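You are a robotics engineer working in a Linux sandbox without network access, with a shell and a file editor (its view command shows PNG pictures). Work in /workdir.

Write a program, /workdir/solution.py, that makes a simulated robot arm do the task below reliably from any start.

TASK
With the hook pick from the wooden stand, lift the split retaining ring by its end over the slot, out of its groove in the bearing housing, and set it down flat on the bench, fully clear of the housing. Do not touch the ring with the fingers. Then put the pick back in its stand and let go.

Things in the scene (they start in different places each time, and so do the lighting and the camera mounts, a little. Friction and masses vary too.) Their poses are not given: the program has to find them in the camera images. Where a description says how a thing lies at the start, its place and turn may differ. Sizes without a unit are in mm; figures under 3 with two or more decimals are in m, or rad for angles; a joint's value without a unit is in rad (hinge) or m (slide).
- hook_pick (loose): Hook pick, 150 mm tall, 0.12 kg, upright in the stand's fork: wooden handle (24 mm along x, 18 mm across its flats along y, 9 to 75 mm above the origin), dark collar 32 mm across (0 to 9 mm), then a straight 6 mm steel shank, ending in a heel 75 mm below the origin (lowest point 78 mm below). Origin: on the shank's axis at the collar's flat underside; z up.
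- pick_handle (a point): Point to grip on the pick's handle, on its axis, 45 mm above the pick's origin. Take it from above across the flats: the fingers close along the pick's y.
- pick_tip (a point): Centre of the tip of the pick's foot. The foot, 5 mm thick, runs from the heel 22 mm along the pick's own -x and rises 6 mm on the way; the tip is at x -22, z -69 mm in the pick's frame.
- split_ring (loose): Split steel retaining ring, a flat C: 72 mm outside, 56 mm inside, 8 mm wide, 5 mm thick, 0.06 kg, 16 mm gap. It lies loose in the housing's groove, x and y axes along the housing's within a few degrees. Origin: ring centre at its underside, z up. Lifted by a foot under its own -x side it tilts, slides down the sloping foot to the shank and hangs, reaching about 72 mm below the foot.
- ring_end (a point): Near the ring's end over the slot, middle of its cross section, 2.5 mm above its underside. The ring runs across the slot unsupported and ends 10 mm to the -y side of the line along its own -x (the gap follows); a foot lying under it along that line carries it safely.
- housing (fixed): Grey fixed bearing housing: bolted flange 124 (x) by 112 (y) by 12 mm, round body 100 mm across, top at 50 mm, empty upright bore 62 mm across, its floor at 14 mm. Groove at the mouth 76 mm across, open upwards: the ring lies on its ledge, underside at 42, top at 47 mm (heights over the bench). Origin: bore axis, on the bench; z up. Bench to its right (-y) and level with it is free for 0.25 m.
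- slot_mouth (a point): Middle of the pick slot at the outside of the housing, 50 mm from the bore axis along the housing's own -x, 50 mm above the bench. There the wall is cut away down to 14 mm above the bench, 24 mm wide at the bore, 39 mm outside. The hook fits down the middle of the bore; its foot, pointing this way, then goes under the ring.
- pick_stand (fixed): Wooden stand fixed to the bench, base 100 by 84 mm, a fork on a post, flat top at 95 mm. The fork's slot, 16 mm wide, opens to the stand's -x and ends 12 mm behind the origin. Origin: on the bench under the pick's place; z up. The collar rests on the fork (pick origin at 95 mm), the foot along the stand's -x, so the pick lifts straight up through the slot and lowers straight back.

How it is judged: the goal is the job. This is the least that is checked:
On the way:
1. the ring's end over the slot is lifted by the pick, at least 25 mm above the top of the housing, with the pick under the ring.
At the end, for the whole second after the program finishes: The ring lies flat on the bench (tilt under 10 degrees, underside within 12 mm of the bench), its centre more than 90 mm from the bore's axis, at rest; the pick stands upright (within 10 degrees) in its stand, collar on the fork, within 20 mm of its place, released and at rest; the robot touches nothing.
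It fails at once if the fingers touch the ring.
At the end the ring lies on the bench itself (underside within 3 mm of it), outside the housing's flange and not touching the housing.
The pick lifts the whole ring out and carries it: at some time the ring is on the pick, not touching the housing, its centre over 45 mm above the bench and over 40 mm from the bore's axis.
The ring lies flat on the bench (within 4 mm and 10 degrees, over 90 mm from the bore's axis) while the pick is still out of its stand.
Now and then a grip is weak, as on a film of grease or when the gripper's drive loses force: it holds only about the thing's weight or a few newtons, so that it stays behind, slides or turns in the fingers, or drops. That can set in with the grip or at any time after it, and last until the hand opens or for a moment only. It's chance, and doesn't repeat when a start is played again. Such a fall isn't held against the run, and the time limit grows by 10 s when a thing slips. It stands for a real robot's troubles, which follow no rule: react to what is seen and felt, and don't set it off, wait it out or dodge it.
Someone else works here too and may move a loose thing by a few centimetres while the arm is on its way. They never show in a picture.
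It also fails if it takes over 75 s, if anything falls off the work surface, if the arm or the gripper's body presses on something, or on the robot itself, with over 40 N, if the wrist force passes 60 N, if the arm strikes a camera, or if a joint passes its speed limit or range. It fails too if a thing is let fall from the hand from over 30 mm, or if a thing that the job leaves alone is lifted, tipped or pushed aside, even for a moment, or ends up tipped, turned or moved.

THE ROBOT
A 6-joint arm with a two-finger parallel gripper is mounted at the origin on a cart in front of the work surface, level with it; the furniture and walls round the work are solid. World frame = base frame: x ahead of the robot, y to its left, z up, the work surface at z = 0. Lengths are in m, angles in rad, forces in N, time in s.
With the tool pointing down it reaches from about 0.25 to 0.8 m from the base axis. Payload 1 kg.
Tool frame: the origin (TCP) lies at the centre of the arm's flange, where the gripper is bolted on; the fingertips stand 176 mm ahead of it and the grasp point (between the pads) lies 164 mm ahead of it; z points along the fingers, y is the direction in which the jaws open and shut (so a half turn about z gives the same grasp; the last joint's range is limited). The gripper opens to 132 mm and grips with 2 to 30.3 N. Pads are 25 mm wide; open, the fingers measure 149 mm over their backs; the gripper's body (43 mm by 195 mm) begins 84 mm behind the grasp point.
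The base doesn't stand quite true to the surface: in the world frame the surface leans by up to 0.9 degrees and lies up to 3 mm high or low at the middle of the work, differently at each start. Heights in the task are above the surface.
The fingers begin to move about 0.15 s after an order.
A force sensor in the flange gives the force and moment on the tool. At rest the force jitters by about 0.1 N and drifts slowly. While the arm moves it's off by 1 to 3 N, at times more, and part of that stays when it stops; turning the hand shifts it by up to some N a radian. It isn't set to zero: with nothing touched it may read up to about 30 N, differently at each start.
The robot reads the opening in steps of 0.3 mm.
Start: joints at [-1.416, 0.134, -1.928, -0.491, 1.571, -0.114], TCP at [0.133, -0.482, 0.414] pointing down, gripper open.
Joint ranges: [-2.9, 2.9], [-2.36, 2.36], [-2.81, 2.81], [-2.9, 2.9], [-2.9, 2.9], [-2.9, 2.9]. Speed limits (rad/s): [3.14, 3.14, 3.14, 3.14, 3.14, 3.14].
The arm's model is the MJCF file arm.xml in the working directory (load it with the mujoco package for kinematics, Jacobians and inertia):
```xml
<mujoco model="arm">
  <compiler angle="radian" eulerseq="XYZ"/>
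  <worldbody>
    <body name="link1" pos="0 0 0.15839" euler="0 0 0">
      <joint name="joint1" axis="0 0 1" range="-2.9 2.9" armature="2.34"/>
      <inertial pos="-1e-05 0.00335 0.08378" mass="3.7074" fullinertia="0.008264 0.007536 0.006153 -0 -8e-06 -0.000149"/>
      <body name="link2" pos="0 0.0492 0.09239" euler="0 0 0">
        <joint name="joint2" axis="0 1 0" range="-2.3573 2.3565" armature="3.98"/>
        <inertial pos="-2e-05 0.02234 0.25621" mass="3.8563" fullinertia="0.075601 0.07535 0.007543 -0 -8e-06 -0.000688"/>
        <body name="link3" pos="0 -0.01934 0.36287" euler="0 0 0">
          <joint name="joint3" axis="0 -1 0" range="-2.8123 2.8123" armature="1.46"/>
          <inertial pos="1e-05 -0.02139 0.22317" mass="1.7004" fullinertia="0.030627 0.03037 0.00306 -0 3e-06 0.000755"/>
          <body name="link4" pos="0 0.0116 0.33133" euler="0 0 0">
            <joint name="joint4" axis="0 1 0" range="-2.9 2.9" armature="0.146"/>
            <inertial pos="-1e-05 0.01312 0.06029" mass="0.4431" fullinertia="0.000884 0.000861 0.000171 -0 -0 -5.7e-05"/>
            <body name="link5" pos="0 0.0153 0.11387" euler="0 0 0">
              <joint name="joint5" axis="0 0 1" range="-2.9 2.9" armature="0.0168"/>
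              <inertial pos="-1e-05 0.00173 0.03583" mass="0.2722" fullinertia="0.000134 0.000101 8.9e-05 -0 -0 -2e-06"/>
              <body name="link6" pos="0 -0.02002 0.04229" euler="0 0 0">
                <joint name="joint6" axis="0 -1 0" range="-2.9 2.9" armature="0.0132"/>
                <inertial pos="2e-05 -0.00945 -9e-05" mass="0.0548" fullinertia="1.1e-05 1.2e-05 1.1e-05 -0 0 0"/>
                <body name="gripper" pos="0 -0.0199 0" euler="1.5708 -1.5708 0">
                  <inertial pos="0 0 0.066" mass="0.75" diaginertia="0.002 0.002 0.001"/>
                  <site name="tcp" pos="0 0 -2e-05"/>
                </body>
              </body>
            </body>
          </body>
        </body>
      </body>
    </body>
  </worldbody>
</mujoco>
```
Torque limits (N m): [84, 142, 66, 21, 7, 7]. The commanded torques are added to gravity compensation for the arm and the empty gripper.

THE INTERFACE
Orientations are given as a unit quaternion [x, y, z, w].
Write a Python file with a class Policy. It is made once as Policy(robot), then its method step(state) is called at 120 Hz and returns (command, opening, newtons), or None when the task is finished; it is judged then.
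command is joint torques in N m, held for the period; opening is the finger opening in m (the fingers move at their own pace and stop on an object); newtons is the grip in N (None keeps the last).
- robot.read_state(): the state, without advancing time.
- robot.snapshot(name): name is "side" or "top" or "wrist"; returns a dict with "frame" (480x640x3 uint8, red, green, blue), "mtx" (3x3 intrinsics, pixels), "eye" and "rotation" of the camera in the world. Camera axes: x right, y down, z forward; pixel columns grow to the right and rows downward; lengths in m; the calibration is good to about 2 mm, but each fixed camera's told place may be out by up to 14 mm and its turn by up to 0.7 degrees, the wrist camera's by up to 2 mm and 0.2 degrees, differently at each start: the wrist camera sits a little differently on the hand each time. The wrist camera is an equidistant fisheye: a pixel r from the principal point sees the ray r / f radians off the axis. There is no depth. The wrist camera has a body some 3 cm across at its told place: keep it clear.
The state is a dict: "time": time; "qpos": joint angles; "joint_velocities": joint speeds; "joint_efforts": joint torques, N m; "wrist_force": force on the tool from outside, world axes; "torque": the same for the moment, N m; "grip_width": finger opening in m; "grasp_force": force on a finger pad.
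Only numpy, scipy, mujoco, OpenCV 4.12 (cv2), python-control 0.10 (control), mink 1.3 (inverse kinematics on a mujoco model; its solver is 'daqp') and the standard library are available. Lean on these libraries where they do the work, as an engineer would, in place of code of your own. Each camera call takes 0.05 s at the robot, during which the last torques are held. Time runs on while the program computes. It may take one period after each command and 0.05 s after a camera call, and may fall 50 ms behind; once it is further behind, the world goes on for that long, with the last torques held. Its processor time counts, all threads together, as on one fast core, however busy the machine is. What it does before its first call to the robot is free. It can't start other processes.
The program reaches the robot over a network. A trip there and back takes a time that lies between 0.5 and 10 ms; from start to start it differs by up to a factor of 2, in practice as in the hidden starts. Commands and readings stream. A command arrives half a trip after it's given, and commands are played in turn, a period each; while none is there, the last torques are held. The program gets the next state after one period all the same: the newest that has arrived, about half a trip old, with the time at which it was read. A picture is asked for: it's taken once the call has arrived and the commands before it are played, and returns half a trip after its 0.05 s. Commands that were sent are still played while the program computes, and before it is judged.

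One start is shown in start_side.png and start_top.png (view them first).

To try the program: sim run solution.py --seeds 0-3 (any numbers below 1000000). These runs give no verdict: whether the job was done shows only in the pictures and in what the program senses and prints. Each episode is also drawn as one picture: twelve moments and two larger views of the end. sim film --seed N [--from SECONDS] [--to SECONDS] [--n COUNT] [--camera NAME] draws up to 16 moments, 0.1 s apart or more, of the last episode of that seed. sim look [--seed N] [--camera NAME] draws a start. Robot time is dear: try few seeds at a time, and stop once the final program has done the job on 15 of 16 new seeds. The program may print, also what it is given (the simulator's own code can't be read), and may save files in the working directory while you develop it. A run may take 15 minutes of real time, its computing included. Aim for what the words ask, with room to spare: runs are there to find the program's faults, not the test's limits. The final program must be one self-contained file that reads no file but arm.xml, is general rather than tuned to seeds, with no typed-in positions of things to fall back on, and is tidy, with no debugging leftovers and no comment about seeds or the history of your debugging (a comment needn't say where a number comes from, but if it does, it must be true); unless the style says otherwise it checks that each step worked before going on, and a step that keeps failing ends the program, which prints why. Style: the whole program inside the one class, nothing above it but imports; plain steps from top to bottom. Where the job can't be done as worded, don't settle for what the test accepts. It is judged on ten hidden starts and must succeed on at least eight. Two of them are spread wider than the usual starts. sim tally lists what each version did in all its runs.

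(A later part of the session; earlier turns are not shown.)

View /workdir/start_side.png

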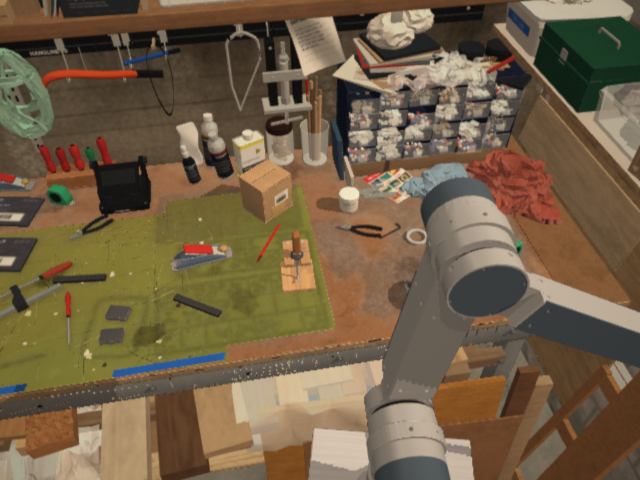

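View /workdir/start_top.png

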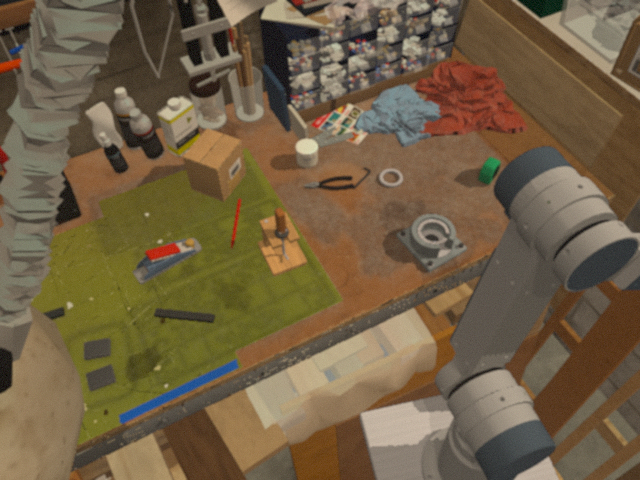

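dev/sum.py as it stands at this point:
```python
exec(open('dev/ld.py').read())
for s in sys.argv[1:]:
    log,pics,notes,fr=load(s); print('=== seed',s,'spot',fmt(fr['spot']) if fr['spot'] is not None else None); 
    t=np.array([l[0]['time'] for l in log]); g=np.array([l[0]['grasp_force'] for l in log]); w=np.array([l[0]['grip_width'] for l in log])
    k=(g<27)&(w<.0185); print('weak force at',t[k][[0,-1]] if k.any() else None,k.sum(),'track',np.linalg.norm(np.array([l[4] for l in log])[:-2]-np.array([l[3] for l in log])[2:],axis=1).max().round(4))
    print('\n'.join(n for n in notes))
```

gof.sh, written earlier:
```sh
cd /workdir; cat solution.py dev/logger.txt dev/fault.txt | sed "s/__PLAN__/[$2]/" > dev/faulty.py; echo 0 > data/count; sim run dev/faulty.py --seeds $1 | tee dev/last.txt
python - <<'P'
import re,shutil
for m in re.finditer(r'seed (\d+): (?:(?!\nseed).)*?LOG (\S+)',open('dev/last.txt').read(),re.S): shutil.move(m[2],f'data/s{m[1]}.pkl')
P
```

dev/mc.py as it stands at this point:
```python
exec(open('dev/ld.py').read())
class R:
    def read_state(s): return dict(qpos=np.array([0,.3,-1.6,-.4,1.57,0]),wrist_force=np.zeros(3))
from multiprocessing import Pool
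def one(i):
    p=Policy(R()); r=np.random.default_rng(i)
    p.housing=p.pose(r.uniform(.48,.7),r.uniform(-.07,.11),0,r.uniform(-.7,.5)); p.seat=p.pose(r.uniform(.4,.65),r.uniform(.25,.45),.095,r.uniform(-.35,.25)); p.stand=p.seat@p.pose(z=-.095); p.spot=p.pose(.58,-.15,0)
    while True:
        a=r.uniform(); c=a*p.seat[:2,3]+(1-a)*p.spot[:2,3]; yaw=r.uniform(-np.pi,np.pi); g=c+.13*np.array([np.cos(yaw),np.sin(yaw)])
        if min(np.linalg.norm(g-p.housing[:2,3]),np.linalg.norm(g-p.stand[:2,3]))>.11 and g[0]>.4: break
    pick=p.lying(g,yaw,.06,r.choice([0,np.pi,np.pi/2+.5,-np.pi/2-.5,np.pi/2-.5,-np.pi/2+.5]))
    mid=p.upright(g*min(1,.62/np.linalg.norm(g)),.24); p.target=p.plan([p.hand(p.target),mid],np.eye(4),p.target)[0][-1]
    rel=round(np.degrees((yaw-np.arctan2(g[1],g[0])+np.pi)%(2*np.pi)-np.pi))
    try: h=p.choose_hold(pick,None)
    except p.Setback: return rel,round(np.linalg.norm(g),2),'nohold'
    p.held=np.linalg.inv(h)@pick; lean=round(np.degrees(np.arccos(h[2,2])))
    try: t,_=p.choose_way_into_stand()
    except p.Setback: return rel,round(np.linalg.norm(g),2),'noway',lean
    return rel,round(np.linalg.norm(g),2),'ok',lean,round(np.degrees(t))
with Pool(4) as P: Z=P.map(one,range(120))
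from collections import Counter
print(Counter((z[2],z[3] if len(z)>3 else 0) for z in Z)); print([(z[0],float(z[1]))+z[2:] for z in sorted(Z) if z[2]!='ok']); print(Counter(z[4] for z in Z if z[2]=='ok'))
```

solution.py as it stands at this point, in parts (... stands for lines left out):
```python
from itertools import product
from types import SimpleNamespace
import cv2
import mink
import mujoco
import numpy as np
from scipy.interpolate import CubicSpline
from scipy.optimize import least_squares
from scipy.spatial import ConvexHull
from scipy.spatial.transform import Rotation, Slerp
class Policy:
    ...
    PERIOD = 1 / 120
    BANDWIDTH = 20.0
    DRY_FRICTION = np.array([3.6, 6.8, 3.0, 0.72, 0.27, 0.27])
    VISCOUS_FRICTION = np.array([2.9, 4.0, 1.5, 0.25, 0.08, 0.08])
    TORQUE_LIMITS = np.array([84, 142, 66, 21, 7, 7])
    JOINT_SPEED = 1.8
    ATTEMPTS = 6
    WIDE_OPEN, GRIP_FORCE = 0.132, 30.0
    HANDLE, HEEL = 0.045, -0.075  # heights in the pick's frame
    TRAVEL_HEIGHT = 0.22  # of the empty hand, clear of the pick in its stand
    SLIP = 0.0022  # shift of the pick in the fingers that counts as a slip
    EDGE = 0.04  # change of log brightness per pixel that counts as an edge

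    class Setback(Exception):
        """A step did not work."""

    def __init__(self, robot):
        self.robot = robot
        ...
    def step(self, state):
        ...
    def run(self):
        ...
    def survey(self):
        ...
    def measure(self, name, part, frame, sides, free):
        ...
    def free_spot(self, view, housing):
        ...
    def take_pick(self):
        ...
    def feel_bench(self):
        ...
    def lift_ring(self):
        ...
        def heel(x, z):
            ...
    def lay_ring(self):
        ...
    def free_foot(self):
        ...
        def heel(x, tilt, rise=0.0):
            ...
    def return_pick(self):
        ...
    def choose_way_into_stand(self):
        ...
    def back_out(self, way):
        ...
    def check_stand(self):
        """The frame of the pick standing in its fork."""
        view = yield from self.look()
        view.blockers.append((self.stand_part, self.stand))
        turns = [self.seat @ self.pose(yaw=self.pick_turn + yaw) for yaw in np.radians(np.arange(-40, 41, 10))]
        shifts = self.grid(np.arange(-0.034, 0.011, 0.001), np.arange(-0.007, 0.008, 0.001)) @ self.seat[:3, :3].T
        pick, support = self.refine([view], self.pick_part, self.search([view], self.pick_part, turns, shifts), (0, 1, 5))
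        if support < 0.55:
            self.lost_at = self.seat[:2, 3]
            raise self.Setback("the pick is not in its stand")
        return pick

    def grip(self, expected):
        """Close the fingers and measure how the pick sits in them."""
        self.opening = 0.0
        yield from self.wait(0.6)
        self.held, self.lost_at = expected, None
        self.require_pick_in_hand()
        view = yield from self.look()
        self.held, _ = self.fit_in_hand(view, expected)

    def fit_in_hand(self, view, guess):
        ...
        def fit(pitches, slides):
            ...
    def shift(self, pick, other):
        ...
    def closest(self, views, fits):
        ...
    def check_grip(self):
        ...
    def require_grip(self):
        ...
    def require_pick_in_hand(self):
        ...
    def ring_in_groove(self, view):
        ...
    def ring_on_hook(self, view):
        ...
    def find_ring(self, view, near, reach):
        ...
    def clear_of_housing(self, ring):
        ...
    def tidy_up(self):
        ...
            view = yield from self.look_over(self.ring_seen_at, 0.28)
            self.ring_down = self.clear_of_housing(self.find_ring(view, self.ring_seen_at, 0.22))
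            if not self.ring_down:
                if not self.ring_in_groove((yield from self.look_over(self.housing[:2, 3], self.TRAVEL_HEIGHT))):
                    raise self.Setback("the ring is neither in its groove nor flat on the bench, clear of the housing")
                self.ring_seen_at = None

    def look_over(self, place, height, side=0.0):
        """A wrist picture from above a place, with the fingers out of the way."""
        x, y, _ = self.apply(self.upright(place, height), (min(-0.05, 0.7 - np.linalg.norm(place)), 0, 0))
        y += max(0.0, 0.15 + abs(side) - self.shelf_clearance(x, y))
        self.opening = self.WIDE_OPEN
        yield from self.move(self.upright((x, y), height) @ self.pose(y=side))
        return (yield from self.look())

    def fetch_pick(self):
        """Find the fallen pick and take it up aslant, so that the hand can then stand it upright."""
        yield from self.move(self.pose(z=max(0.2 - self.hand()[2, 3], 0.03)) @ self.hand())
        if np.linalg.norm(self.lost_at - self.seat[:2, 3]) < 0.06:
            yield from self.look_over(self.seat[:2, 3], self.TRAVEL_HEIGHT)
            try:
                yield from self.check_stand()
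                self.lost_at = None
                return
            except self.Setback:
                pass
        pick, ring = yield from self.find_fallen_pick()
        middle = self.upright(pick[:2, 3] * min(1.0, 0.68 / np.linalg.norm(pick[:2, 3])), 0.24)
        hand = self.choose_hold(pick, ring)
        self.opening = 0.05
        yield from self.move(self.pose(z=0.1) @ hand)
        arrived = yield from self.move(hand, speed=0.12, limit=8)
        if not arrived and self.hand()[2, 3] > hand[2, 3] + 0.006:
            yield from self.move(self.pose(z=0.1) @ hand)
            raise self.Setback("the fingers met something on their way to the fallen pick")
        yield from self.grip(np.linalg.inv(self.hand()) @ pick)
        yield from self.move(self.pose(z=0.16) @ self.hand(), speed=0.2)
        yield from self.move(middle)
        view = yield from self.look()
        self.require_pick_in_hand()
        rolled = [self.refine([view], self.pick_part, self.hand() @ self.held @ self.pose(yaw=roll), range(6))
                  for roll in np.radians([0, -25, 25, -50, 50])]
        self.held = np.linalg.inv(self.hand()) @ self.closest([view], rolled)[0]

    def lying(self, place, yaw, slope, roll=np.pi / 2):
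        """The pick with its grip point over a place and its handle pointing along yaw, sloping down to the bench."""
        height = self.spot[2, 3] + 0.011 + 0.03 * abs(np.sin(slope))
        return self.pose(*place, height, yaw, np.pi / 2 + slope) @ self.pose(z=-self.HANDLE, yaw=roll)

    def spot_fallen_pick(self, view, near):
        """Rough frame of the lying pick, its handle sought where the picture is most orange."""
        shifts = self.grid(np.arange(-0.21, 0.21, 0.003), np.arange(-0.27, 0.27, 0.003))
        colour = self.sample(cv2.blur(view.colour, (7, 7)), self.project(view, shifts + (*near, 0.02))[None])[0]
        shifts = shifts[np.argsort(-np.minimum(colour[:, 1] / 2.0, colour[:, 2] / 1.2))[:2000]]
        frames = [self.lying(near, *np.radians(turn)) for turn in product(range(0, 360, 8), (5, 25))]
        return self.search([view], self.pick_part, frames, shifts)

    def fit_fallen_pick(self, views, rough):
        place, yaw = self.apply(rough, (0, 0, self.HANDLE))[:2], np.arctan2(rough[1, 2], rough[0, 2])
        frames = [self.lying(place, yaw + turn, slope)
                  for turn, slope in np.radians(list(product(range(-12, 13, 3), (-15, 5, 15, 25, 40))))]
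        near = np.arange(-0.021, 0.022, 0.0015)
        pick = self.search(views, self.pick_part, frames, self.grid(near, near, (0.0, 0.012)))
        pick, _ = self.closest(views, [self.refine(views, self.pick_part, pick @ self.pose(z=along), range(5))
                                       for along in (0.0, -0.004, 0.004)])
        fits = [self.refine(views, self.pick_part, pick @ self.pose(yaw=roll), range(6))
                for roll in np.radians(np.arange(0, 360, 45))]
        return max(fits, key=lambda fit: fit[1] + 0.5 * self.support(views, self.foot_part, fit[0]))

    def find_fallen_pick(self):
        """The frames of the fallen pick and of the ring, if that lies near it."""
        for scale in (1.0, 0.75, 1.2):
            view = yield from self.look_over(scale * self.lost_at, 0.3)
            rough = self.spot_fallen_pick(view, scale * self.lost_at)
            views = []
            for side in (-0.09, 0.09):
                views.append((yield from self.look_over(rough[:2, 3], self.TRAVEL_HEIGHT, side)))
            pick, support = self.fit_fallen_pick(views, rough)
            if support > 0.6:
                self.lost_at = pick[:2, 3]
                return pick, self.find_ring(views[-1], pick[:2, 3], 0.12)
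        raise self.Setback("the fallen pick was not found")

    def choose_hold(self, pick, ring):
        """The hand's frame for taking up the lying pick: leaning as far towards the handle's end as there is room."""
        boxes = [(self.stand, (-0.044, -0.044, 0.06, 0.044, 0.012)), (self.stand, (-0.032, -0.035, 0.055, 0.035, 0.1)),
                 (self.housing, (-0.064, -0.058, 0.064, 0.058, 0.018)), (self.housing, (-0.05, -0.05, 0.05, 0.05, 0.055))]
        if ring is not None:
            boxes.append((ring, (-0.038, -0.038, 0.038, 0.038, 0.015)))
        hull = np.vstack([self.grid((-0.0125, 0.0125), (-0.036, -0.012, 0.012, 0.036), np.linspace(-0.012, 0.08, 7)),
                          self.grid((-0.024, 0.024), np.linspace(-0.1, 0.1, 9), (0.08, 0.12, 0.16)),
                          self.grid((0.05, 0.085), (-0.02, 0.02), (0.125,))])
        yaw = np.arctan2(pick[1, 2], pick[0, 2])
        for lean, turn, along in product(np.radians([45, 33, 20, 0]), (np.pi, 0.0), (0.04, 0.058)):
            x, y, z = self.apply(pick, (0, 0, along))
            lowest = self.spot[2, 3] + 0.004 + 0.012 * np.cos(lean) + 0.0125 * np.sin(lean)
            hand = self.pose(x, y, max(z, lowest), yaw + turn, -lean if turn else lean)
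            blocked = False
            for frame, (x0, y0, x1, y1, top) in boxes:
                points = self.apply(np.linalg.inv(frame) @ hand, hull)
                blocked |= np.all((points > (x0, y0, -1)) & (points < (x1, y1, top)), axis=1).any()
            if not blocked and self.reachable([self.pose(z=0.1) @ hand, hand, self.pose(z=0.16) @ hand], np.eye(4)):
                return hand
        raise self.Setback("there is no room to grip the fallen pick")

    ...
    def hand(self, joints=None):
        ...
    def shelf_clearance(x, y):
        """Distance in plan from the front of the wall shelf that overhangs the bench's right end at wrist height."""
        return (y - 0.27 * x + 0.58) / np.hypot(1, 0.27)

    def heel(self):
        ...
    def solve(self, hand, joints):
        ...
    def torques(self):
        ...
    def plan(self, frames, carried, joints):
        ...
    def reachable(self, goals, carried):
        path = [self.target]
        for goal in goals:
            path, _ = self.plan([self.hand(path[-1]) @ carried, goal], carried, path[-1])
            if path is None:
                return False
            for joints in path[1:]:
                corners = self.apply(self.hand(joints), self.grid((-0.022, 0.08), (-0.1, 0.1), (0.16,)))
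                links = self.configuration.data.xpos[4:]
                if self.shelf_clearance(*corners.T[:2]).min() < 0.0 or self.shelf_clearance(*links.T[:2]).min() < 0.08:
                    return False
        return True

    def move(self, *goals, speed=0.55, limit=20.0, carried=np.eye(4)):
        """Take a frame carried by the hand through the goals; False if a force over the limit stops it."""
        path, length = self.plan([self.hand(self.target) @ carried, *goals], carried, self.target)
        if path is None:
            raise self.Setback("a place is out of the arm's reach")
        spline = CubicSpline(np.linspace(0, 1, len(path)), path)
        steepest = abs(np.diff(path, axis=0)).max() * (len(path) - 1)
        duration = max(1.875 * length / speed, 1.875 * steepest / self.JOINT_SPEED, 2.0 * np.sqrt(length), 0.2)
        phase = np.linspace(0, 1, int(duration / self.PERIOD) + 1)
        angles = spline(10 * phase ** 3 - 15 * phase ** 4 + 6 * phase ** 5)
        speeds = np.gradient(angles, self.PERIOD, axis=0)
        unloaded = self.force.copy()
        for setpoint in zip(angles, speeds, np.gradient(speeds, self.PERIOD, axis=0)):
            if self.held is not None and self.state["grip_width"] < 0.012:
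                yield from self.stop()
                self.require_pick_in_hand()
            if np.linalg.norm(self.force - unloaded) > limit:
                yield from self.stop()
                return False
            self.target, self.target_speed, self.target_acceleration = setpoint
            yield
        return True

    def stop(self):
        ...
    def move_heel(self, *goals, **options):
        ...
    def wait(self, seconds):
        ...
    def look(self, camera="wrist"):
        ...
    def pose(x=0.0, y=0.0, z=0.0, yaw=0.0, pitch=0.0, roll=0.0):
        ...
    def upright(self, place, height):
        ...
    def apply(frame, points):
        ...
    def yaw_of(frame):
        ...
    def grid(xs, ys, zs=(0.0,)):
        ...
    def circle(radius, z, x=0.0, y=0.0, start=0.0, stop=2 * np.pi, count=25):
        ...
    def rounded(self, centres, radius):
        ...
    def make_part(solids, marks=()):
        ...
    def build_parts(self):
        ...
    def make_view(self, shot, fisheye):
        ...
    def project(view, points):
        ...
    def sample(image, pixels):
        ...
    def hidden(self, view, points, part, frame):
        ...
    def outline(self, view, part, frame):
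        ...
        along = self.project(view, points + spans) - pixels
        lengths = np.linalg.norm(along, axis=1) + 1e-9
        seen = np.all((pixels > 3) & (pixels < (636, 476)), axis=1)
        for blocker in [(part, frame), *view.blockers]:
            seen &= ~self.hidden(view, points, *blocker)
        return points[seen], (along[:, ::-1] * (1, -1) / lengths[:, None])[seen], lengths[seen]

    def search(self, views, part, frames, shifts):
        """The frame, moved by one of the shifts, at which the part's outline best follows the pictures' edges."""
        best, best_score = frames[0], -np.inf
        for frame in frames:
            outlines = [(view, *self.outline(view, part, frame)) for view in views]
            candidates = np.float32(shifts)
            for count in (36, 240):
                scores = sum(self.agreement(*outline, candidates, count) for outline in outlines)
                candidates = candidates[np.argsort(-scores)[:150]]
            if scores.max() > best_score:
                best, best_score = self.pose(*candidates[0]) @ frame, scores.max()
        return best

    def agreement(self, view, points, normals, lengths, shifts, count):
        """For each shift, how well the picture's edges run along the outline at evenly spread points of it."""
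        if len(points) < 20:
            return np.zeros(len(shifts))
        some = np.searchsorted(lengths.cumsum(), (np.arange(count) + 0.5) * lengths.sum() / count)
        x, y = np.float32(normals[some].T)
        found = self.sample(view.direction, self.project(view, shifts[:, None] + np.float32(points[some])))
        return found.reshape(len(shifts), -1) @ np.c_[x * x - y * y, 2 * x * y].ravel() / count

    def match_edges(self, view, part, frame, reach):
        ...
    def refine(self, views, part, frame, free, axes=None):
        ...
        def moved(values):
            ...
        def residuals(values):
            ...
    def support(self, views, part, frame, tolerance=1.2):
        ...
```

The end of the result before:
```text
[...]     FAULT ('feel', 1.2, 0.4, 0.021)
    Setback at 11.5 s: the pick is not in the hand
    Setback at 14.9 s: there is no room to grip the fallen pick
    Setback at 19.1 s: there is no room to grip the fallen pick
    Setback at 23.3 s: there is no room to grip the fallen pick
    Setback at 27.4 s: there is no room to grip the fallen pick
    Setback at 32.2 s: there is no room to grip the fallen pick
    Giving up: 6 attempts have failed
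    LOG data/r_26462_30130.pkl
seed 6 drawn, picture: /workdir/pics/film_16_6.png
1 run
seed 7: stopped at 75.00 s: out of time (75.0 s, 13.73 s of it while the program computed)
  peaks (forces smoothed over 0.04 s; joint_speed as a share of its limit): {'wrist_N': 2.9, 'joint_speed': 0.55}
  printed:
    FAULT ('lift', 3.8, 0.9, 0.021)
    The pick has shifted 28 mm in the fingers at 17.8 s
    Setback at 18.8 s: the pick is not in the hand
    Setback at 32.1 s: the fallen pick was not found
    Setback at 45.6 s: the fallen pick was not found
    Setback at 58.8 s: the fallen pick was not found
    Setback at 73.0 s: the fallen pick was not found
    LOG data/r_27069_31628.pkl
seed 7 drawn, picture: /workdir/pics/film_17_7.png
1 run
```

```bash
cd /workdir; python dev/sum.py 7 | sed -n 20,62p; python dev/sum.py 6 | sed -n 15,34p;  python dev/show.py 7 "range(16,22)" full >/dev/null
```

View /workdir/m.png

```text
13.76 pic 11 pick_part HAND [0.5, 0.3, -43.8, -0.0, 0.1, 0.0] 0.92
13.76 pic 11 pick_part HAND [0.5, 0.3, -43.8, -0.0, 0.1, 0.0] 0.92
15.23 pic 12 pick_part HAND [0.7, 0.3, -44.0, -0.0, -0.2, 0.0] 0.91
15.23 pic 12 pick_part HAND [0.7, 0.3, -44.0, -0.0, -0.2, 0.0] 0.91
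16.51 pic 13 pick_part HAND [0.7, 0.3, -44.2, 0.0, -0.4, 0.0] 0.92
16.51 pic 13 pick_part HAND [0.7, 0.3, -44.2, 0.0, -0.4, 0.0] 0.92
17.23 pic 14 pick_part HAND [0.7, 0.3, -44.0, 0.0, -0.2, -0.0] 0.92
17.23 pic 14 pick_part HAND [0.7, 0.3, -44.0, 0.0, -0.2, 0.0] 0.92
17.57 FAULT
17.81 pic 15 pick_part HAND [-1.8, 0.4, -47.9, 0.0, -1.2, 0.0] 0.61
17.81 pic 15 pick_part HAND [-0.7, 0.4, -71.6, -0.0, 0.1, 0.0] 0.87
17.81 pic 15 pick_part HAND [-1.0, 0.5, -73.0, 0.0, -0.3, 0.0] 0.86
22.85 pic 18 pick_part  [409.6, -122.6, 38.7, 6.8, 0.1, 113.4] 0.39
22.85 pic 18 pick_part  [410.6, -119.3, 46.1, 5.4, 0.8, 119.8] 0.35
22.85 pic 18 pick_part  [410.3, -126.9, 37.1, 6.3, 0.3, 115.6] 0.39
22.85 pic 18 pick_part  [409.3, -122.9, 36.1, 3.5, -7.4, 114.0] 0.4
22.85 pic 18 pick_part  [409.6, -123.1, 38.1, -5.1, -23.4, 117.1] 0.41
22.85 pic 18 pick_part  [410.0, -122.9, 41.9, -90.7, -70.1, -172.6] 0.39
22.85 pic 18 pick_part  [409.6, -122.6, 38.9, -160.9, -27.1, -115.3] 0.39
22.85 pic 18 pick_part  [408.9, -122.2, 35.4, -177.5, 12.6, -111.5] 0.4
22.85 pic 18 pick_part  [409.3, -122.6, 37.5, 171.9, 29.7, -117.8] 0.39
22.85 pic 18 pick_part  [410.0, -122.5, 40.9, 94.7, 68.9, 177.7] 0.37
22.85 pic 18 pick_part  [409.6, -122.3, 38.4, 22.5, 32.0, 118.1] 0.39
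26.95 pic 21 pick_part  [313.4, -10.1, 34.6, 18.7, 0.1, 104.2] 0.4
26.95 pic 21 pick_part  [313.0, -7.0, 37.6, 19.3, -0.1, 99.9] 0.37
26.95 pic 21 pick_part  [314.8, -11.0, 39.3, 18.5, 0.1, 102.9] 0.38
26.95 pic 21 pick_part  [312.5, -10.3, 31.2, 21.4, 14.8, 101.1] 0.41
26.95 pic 21 pick_part  [312.6, -10.4, 33.0, 5.6, -44.9, 107.9] 0.42
26.95 pic 21 pick_part  [312.6, -10.1, 32.2, -94.9, -77.2, -156.6] 0.43
26.95 pic 21 pick_part  [312.4, -10.2, 32.4, -149.3, -49.4, -105.8] 0.4
26.95 pic 21 pick_part  [312.8, -10.5, 31.5, -159.2, -10.6, -102.5] 0.4
26.95 pic 21 pick_part  [312.6, -10.2, 32.6, -173.7, 48.2, -106.4] 0.42
26.95 pic 21 pick_part  [312.0, -10.3, 29.7, 120.8, 78.9, -167.3] 0.44
26.95 pic 21 pick_part  [312.7, -10.4, 33.1, 33.9, 54.7, 108.4] 0.45
32.08 pic 24 pick_part  [730.6, 89.3, 13.8, -0.8, 0.0, 89.8] 0.38
32.08 pic 24 pick_part  [730.6, 93.2, 10.6, -1.1, 0.0, 95.6] 0.31
32.08 pic 24 pick_part  [730.5, 86.9, 11.2, -1.2, 0.0, 96.1] 0.37
32.08 pic 24 pick_part  [730.6, 87.9, 12.3, -0.9, 2.9, 93.2] 0.36
32.08 pic 24 pick_part  [730.2, 88.9, 10.9, -4.7, -49.0, 94.6] 0.4
32.08 pic 24 pick_part  [730.8, 88.4, 9.5, -147.0, -85.9, -123.5] 0.36
32.08 pic 24 pick_part  [730.1, 89.4, 10.4, -178.1, -58.1, -93.4] 0.37
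32.08 pic 24 pick_part  [730.5, 88.3, 12.1, 179.0, -4.8, -90.3] 0.33
32.08 pic 24 pick_part  [730.3, 88.5, 11.3, 174.2, 52.1, -95.8] 0.33
9.57 pic 9 pick_part HAND [0.4, -1.0, -44.1, 0.0, 0.5, 0.0] 0.89
9.57 pic 9 pick_part HAND [0.4, -1.0, -44.1, 0.0, 0.5, -0.0] 0.89
10.78 FAULT
14.89 pic 12 pick_part  [585.9, -304.2, 18.4, 26.1, -0.0, 96.4] 0.94
14.89 pic 12 pick_part  [585.8, -304.1, 18.3, 26.1, -0.0, 96.2] 0.94
14.89 pic 12 pick_part  [585.9, -304.3, 18.4, 26.1, -0.0, 96.5] 0.93
14.89 pic 12 pick_part  [585.9, -304.3, 18.3, 26.4, 3.0, 96.4] 0.94
14.89 pic 12 pick_part  [585.7, -304.2, 18.3, 21.8, -32.6, 97.7] 0.82
14.89 pic 12 pick_part  [585.9, -304.1, 18.3, -142.0, -62.3, -103.3] 0.85
14.89 pic 12 pick_part  [585.9, -304.0, 18.3, -143.1, -59.9, -102.3] 0.84
14.89 pic 12 pick_part  [585.9, -304.3, 18.1, -153.7, -2.0, -96.4] 0.82
14.89 pic 12 pick_part  [585.8, -304.3, 18.2, -158.9, 37.6, -97.9] 0.77
14.89 pic 12 pick_part  [585.8, -304.1, 18.2, 40.0, 64.7, 105.4] 0.85
14.89 pic 12 pick_part  [585.8, -303.9, 18.5, 35.9, 58.8, 101.2] 0.86
14.89 pic 12 ring_part  [705.1, -357.6, 1.7, 0.0, 0.0, 0.0] 0.47
19.07 pic 15 pick_part  [586.0, -304.3, 18.2, 26.1, -0.0, 96.4] 0.94
19.07 pic 15 pick_part  [585.9, -304.2, 18.2, 26.1, -0.0, 96.3] 0.94
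19.07 pic 15 pick_part  [586.0, -304.3, 18.2, 26.1, -0.0, 96.4] 0.94
19.07 pic 15 pick_part  [585.9, -304.3, 18.1, 26.3, 1.8, 96.3] 0.94
19.07 pic 15 pick_part  [585.7, -304.2, 18.2, 21.5, -33.6, 97.9] 0.83
```

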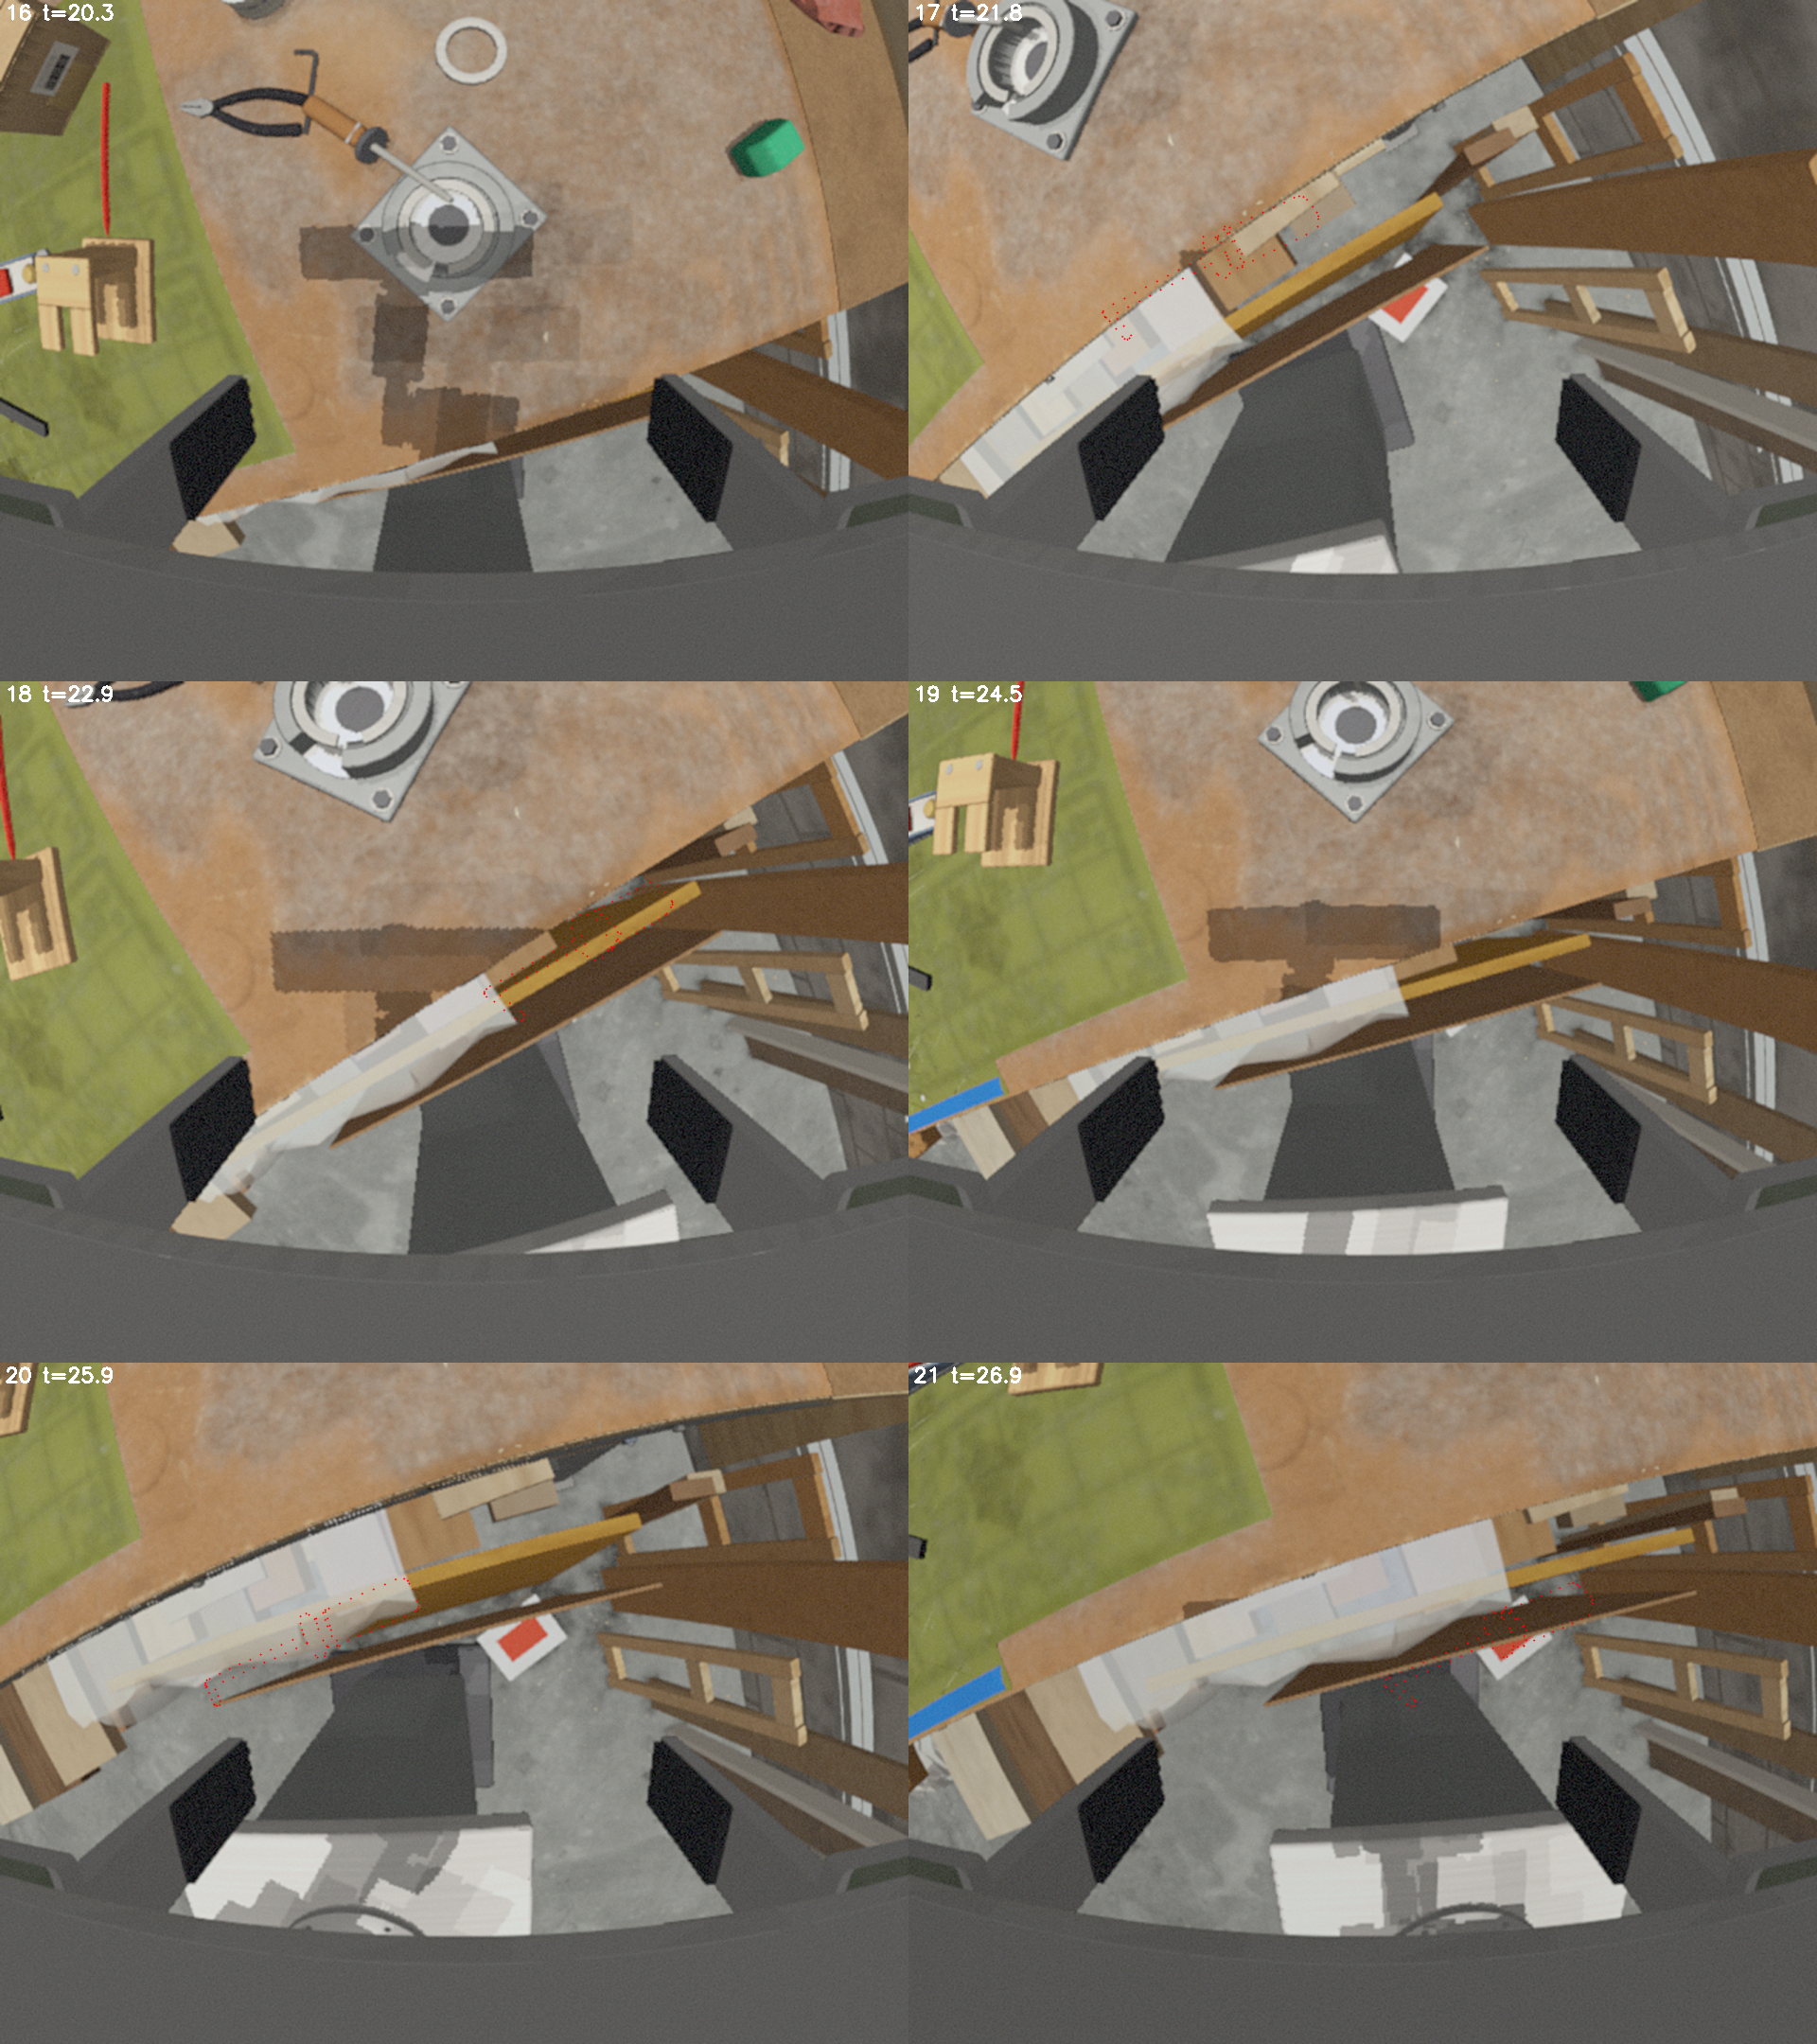

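```bash
cd /workdir; cp data/s7.pkl data/s7b.pkl; cp data/s6.pkl data/s6b.pkl; python - <<'E'
exec(open('dev/edit.py').read())
between("    def search(","    def agreement",'''    def search(self, views, part, frames, shifts):
        """The frame, moved by one of the shifts, at which the part's outline best follows the pictures' edges."""
        return self.rank(views, part, frames, shifts)[0]

    def rank(self, views, part, frames, shifts):
        """Each frame moved by the shift that suits it best, the best match first."""
        ranking = []
        for frame in frames:
            outlines = [(view, *self.outline(view, part, frame)) for view in views]
            candidates = np.float32(shifts)
            for count in (36, 240):
                scores = sum(self.agreement(*outline, candidates, count) for outline in outlines)
                candidates = candidates[np.argsort(-scores)[:150]]
            ranking.append((scores.max(), self.pose(*candidates[0]) @ frame))
        return [frame for _, frame in sorted(ranking, key=lambda entry: -entry[0])]

''')
between("    def spot_fallen_pick","    def find_fallen_pick",'''    def spot_fallen_pick(self, view, near):
        """Rough frame of the lying pick and its support, its handle sought where the picture is most orange."""
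        shifts = self.grid(np.arange(-0.21, 0.21, 0.003), np.arange(-0.27, 0.27, 0.003))
        colour = self.sample(cv2.blur(view.colour, (7, 7)), self.project(view, shifts + (*near, 0.02))[None])[0]
        shifts = shifts[np.argsort(-np.minimum(colour[:, 1] / 2.0, colour[:, 2] / 1.2))[:2000]]
        frames = [self.lying(near, *np.radians(turn)) for turn in product(range(0, 360, 6), (5, 22))]
        distinct = []
        for frame in self.rank([view], self.pick_part, frames, shifts):
            if all(self.shift(frame, other) > 0.03 for other in distinct):
                distinct.append(frame)
        return self.closest([view], [self.settle([view], frame, 0.008) for frame in distinct[:6]])

    def settle(self, views, rough, reach):
        """Fit the lying pick, all but its roll, within reach of a rough frame."""
        place, yaw = self.apply(rough, (0, 0, self.HANDLE))[:2], np.arctan2(rough[1, 2], rough[0, 2])
        frames = [self.lying(place, yaw + turn, slope)
                  for turn, slope in np.radians(list(product(range(-6, 7, 2), (-12, 4, 17, 32))))]
        near = np.arange(-reach, reach, 0.0015)
        pick = self.search(views, self.pick_part, frames, self.grid(near, near, (0.0, 0.01)))
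        return self.refine(views, self.pick_part, pick, range(5))

    def fit_fallen_pick(self, views, rough):
        pick, _ = self.settle(views, rough, 0.018)
        pick, _ = self.closest(views, [self.refine(views, self.pick_part, pick @ self.pose(z=along), range(5))
                                       for along in (0.0, -0.004, 0.004)])
        fits = [self.refine(views, self.pick_part, pick @ self.pose(yaw=roll), range(6))
                for roll in np.radians(np.arange(0, 360, 45))]
        return max(fits, key=lambda fit: fit[1] + 0.5 * self.support(views, self.foot_part, fit[0]))

''')
rep('''            rough = self.spot_fallen_pick(view, scale * self.lost_at)
''','''            rough, support = self.spot_fallen_pick(view, scale * self.lost_at)
            if support < 0.55:
                continue
''')
between("            for joints in path[1:]:\n                corners","    def move(self",'''            if not all(self.misses_shelf(joints) for joints in path[1:]):
                return False
        return True

    def misses_shelf(self, joints):
        hand, links = self.hand(joints), self.configuration.data.xpos
        arm = np.vstack([np.linspace(links[3], links[4], 5), links[5:], self.apply(hand, (0, 0, 0.25))])
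        corners = self.apply(hand, [(0, -0.1, 0.16), (0, 0.1, 0.16), (0.075, 0, 0.15)])
        return all(np.hypot(self.shelf_clearance(x, y).clip(min=0), (self.SHELF_HEIGHT - z).clip(min=0)).min() > margin
                   for (x, y, z), margin in ((arm.T, 0.075), (corners.T, 0.035)))

''')
rep("    EDGE = 0.04","    SHELF_HEIGHT = 0.35  # underside of the wall shelf\n    EDGE = 0.04")
rep("overhangs the bench's right end at wrist height.","overhangs the bench's right end.")
between("        middle = self.upright(pick","        view = yield from self.look()\n        self.require_pick_in_hand()\n        rolled",'''        way = self.choose_hold(pick, ring)
        self.opening = 0.05
        for goal in way[:-1]:
            yield from self.move(goal)
        if not (yield from self.move(way[-1], speed=0.12, limit=8)) and self.hand()[2, 3] > way[-1][2, 3] + 0.006:
            for goal in way[-2::-1]:
                yield from self.move(goal)
            raise self.Setback("the fingers met something on their way to the fallen pick")
        yield from self.grip(np.linalg.inv(self.hand()) @ pick)
        for goal in way[-2::-1]:
            yield from self.move(goal, speed=0.35)
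        yield from self.move(self.upright(0.7 * self.seat[:2, 3] + 0.2 * self.housing[:2, 3], 0.26))
''')
rep('''"""The hand's frame for taking up the lying pick: leaning as far towards the handle's end as there is room."""''','''"""The hand's way down to the lying pick, leaning as far towards the handle's end as there is room."""''')
rep('''            if not blocked and self.reachable([self.pose(z=0.1) @ hand, hand, self.pose(z=0.16) @ hand], np.eye(4)):
                return hand
''','''            aside = 0.15 - self.shelf_clearance(*self.apply(hand, (0, 0, 0.25))[:2])
            way = [self.pose(z=0.14) @ hand, hand]
            if aside > 0:
                way = [self.pose(0, aside, 0.14) @ hand, self.pose(0, aside, 0.07) @ hand, self.pose(z=0.06) @ hand, hand]
            if not blocked and self.reachable(way, np.eye(4)):
                return way
''')
save()
t=open('dev/mc.py').read()
t=t.replace("try: h=p.choose_hold(pick,None)","try: way=p.choose_hold(pick,None); h=way[-1]").replace("    try: t,_=p.choose_way","    q=p.plan([p.hand(p.target),way[0]],np.eye(4),p.target)[0][-1]; q=p.plan([way[0],p.upright(.7*p.seat[:2,3]+.2*p.housing[:2,3],.26)],np.eye(4),q)[0]\n    if q is None: return rel,0,'nomid',lean\n    p.target=q[-1]\n    try: t,_=p.choose_way").replace("p.pose(.58,-.15,0)","p.pose(.6,-.22,0)").replace("a=r.uniform();","a=max(r.uniform(-.4,1),0);").replace("mid=p.upright(g*min(1,.62/np.linalg.norm(g)),.24)","mid=p.upright(np.maximum(g*min(1,.62/np.linalg.norm(g)),[0,-.12]),.22)")
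open('dev/mc.py','w').write(t)
E
OMP_NUM_THREADS=1 python dev/mc.py
cat > dev/t13.py <<'E'
exec(open('dev/ld.py').read())
for s,ii,near in (('7b',(16,19,22),(.585,0)),('6b',(10,13),(.58,-.2)),(8,(17,),(.62,-.15))):
    log,pics,notes,fr=load(s); vars(v).update(fr)
    for i in ii:
        t=time.time(); r,su=v.spot_fallen_pick(view(pics[i]),pics[i]['hand'][:2,3]+(.05,0)); print(s,i,fmt(r),round(su,2),round(time.time()-t,2))
E
OMP_NUM_THREADS=1 python dev/t13.py
```

```text
Counter({('ok', 45): 55, ('ok', 33): 36, ('ok', 20): 12, ('nomid', 20): 7, ('noway', 0): 6, ('ok', 0): 2, ('nohold', 0): 2})
[(-52, 0.69, 'noway', 0), (-42, 0.73, 'nohold'), (-41, 0.71, 'noway', 0), (-39, 0.73, 'nohold'), (-32, 0.75, 'noway', 0), (-28, 0.74, 'noway', 0), (-2, 0.77, 'noway', 0), (4, 0.76, 'noway', 0), (18, 0.0, 'nomid', 20), (25, 0.0, 'nomid', 20), (30, 0.0, 'nomid', 20), (33, 0.0, 'nomid', 20), (34, 0.0, 'nomid', 20), (34, 0.0, 'nomid', 20), (34, 0.0, 'nomid', 20)]
Counter({0: 79, 30: 12, -30: 7, 60: 4, -60: 2, 90: 1})
7b 16 [397.  -65.5  15.8   8.4  -0.1 105.9] 0.61 1.53
7b 19 [ 403.9 -120.9   31.     7.1    0.3  111.7] 0.68 1.44
7b 22 [666.9  22.3  33.1 140.3  -0.1 109.9] 0.67 1.66
6b 10 [ 585.8 -304.4   15.9   26.1   -0.    95.8] 0.94 1.71
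6b 13 [ 585.7 -303.9   17.8   26.1   -0.    95.8] 0.95 1.23
8 17 [ 730.9 -204.1   -8.8   66.1    0.    77.3] 0.72 1.52
```

```bash
cd /workdir; cat > dev/t14.py <<'E'
exec(open('dev/ld.py').read())
log,pics,notes,fr=load('7b'); vars(v).update(fr); w=view(pics[16]); near=pics[16]['hand'][:2,3]+(.05,0)
st=v.settle
def spy(*a): r=st(*a); print(fmt(a[1]),fmt(r[0]),round(r[1],2),round(v.support(a[0],v.pick_part,r[0],.5),2)); return r
v.settle=spy
v.spot_fallen_pick(w,near)
f,s=v.settle([w],v.lying((.72,.065),np.radians(50),.3),.02)
print(v.apply(f,(0,0,.045)))
shifts = v.grid(np.arange(-0.21, 0.21, 0.003), np.arange(-0.27, 0.27, 0.003))
colour = v.sample(cv2.blur(w.colour, (7, 7)), v.project(w, shifts + (*near, 0.02))[None])[0]
k=np.argsort(-np.minimum(colour[:, 1] / 2.0, colour[:, 2] / 1.2))[:2000]
im=w.frame[...,::-1].copy()
for u in v.project(w,shifts[k]+(*near,.02)).astype(int): cv2.circle(im,tuple(u.tolist()),0,(255,0,0))
cv2.imwrite('m.png',np.hstack([cv2.resize(im,None,fx=1.5,fy=1.5),draw(w,[(v.pick_part,f)],90,4)]))
E
python dev/t14.py
```

View /workdir/m.png

```text
[408.  -64.4  36.5   6.    0.  112. ] [397.  -65.5  15.8   8.4  -0.1 105.9] 0.61 0.4
[669.4  22.1  36.5 138.    0.  112. ] [668.9  21.2  38.9 139.3   0.2 107.7] 0.59 0.37
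[404.5 -99.2  15.   18.    0.   95. ] [403.8 -99.2  14.6  18.5  -0.   91.9] 0.43 0.19
[ 424.7 -137.    36.5   12.     0.   112. ] [ 415.2 -136.7   17.2   13.5   -0.4  100.6] 0.58 0.28
[673.4  25.8  15.  138.    0.   95. ] [668.9  21.2  38.7 139.3   0.2 107.6] 0.59 0.36
[ 454.6 -239.8   15.  -156.     0.    95. ] [ 453.5 -228.2   21.4 -145.6   -1.4  109.9] 0.48 0.24
[692.4  32.1  30.6 140.    0.  107.2] [669.   21.3  38.4 139.   -0.3 107.3] 0.6 0.36
[0.697 0.054 0.025]
```

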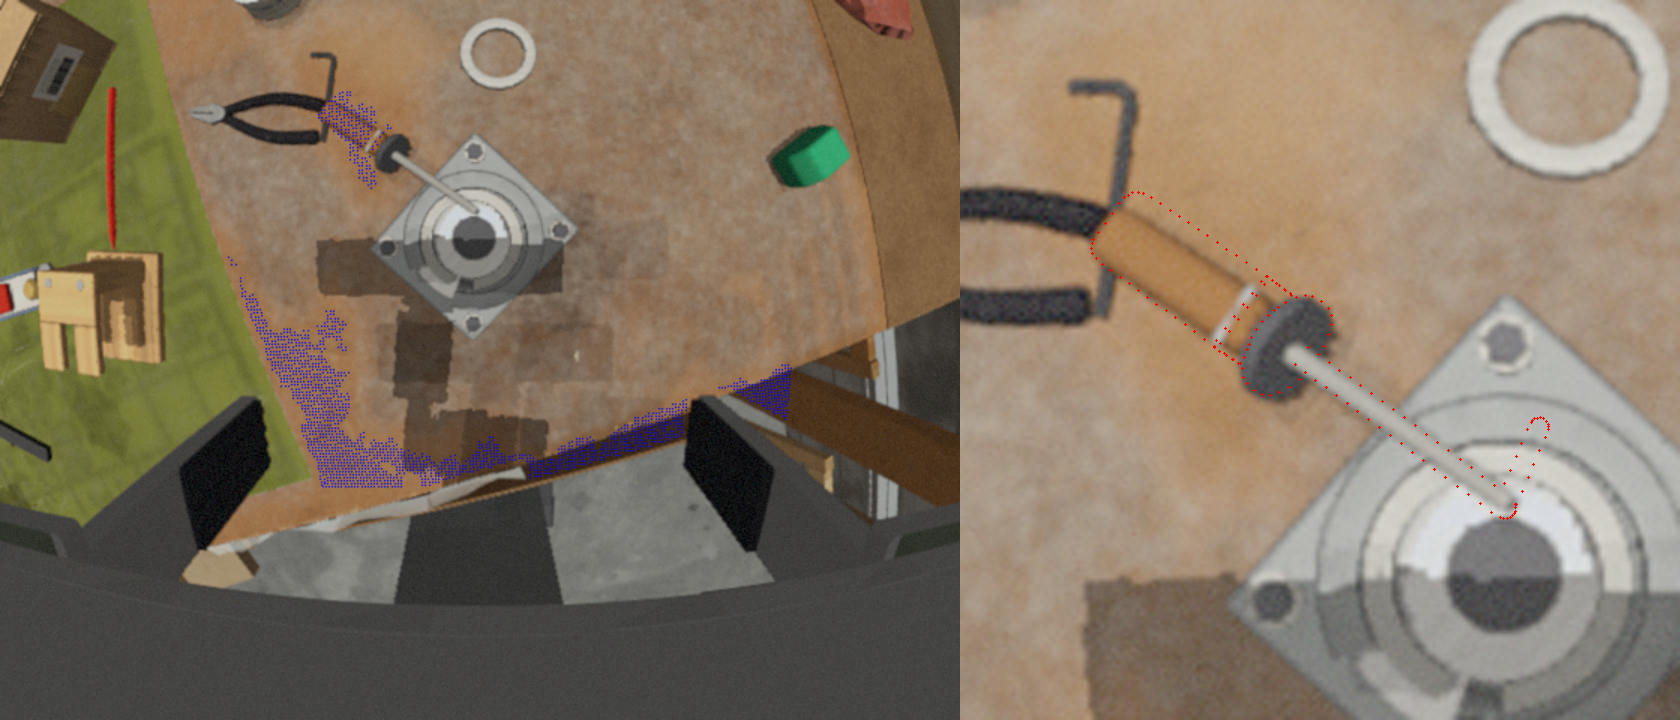

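```bash
cd /workdir; python - <<'E'
exec(open('dev/edit.py').read())
between("    def spot_fallen_pick","    def fit_fallen_pick",'''    def spot_fallen_pick(self, view, near):
        """Rough frame of the lying pick and its support: an orange handle, a grey collar and the right outline."""
        def orange(points):
            colour = self.sample(blurred, self.project(view, points)[None])[0]
            return np.minimum(colour[:, 1] / 2.0, colour[:, 2] / 1.2)

        blurred = cv2.blur(view.colour, (5, 5))
        shifts = self.grid(np.arange(-0.21, 0.21, 0.003), np.arange(-0.27, 0.27, 0.003))
        shifts = shifts[np.argsort(-orange(shifts + (*near, 0.02)))[:2000]]
        frames = [self.lying(near, *np.radians(turn)) for turn in product(range(0, 360, 6), (5, 22), [45])]
        distinct = []
        for frame in self.rank([view], self.pick_part, frames, shifts):
            grey_collar = orange(self.apply(frame, [(0, 0, 0), (0, 0, 0.004)])).min() < 0.12
            if grey_collar and all(self.shift(frame, other) > 0.04 for other in distinct):
                distinct.append(frame)
        return self.closest([view], [self.settle([view], frame, 0.008) for frame in distinct[:3] or frames[:1]])

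    def settle(self, views, rough, reach):
        """Fit the lying pick within reach of a rough frame, without settling which way its foot points."""
        place, yaw = self.apply(rough, (0, 0, self.HANDLE))[:2], np.arctan2(rough[1, 2], rough[0, 2])
        frames = [self.lying(place, yaw + turn, slope, roll)
                  for turn, slope, roll in np.radians(list(product(range(-6, 7, 2), (-12, 4, 17, 32), (0, 90))))]
        near = np.arange(-reach, reach, 0.0015)
        pick = self.search(views, self.pick_part, frames, self.grid(near, near, (0.0, 0.01)))
        return self.refine(views, self.pick_part, pick, range(6))

''')
rep("def lying(self, place, yaw, slope, roll=np.pi / 2):","def lying(self, place, yaw, slope, roll):")
rep("            if support < 0.55:\n                continue","            if support < 0.5:\n                continue")
between("    def look_over","    def fetch_pick",'''    def hover(self, place, height, side=0.0):
        """The upright hand with its camera as nearly over a place as the arm's reach and the shelf allow."""
        x, y, _ = self.apply(self.upright(place, height), (min(-0.05, 0.7 - np.linalg.norm(place)), 0, 0))
        y += max(0.0, 0.15 + abs(side) - self.shelf_clearance(x, y))
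        return self.upright((x, y), height) @ self.pose(y=side)

    def look_over(self, place, height, side=0.0):
        self.opening = self.WIDE_OPEN
        yield from self.move(self.hover(place, height, side))
        return (yield from self.look())

''')
rep("self.upright(0.7 * self.seat[:2, 3] + 0.2 * self.housing[:2, 3], 0.26)","self.hover(0.9 * way[0][:2, 3], 0.26)")
save()
t=open('dev/mc.py').read().replace("p.upright(.7*p.seat[:2,3]+.2*p.housing[:2,3],.26)","p.hover(.9*way[0][:2,3],.26)"); open('dev/mc.py','w').write(t)
E
OMP_NUM_THREADS=1 python dev/mc.py; OMP_NUM_THREADS=1 python dev/t13.py; bash dev/gof.sh 6 "('feel',1.2,.4,.021)";  bash dev/gof.sh 9 "('return',1.0,.4,.021)"
```

```text
Counter({('ok', 45): 55, ('ok', 33): 36, ('ok', 20): 19, ('noway', 0): 6, ('ok', 0): 2, ('nohold', 0): 2})
[(-52, 0.69, 'noway', 0), (-42, 0.73, 'nohold'), (-41, 0.71, 'noway', 0), (-39, 0.73, 'nohold'), (-32, 0.75, 'noway', 0), (-28, 0.74, 'noway', 0), (-2, 0.77, 'noway', 0), (4, 0.76, 'noway', 0)]
Counter({0: 72, -30: 15, 30: 13, 60: 7, -60: 4, 90: 1})
7b 16 [ 667.4   20.5   48.4 -128.2   68.3 -179.3] 0.89 1.3
7b 19 [ 421.9 -148.5   65.6   97.7   53.9 -169.7] 0.65 1.33
7b 22 [ 667.8   21.9   37.9 -142.4   70.2  167.7] 0.82 1.32
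6b 10 [ 585.8 -304.3   16.5   26.4    1.9   95.9] 0.94 1.38
6b 13 [ 585.8 -303.8   18.1   26.    -1.8   95.8] 0.95 1.26
8 17 [ 726.7 -203.8    5.7  -16.6   86.3    8.9] 0.84 1.46
seed 6: ran (37.99 s, 10.39 s of it while the program computed)
  peaks (forces smoothed over 0.04 s; joint_speed as a share of its limit): {'wrist_N': 1.64, 'joint_speed': 0.33}
  printed:
    FAULT ('feel', 1.2, 0.4, 0.021)
    Setback at 11.3 s: the pick is not in the hand
    Setback at 15.3 s: there is no room to grip the fallen pick
    Setback at 20.3 s: there is no room to grip the fallen pick
    Setback at 25.4 s: there is no room to grip the fallen pick
    Setback at 30.6 s: there is no room to grip the fallen pick
    Setback at 35.3 s: there is no room to grip the fallen pick
    Giving up: 6 attempts have failed
    LOG data/r_26462_30130.pkl
seed 6 drawn, picture: /workdir/pics/film_18_6.png
1 run
seed 9: ran (44.02 s, 1.68 s of it while the program computed)
  peaks (forces smoothed over 0.04 s; joint_speed as a share of its limit): {'wrist_N': 3.66, 'joint_speed': 0.56}
  printed:
    FAULT ('return', 1.0, 0.4, 0.021)
    The pick has shifted 6 mm in the fingers at 10.6 s
    Setback at 10.6 s: the grip is not sound
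    The pick has shifted 7 mm in the fingers at 12.2 s
    Done: the ring lies on the bench and the pick is in its stand
    LOG data/r_26697_32695.pkl
seed 9 drawn, picture: /workdir/pics/film_19_9.png
1 run
```

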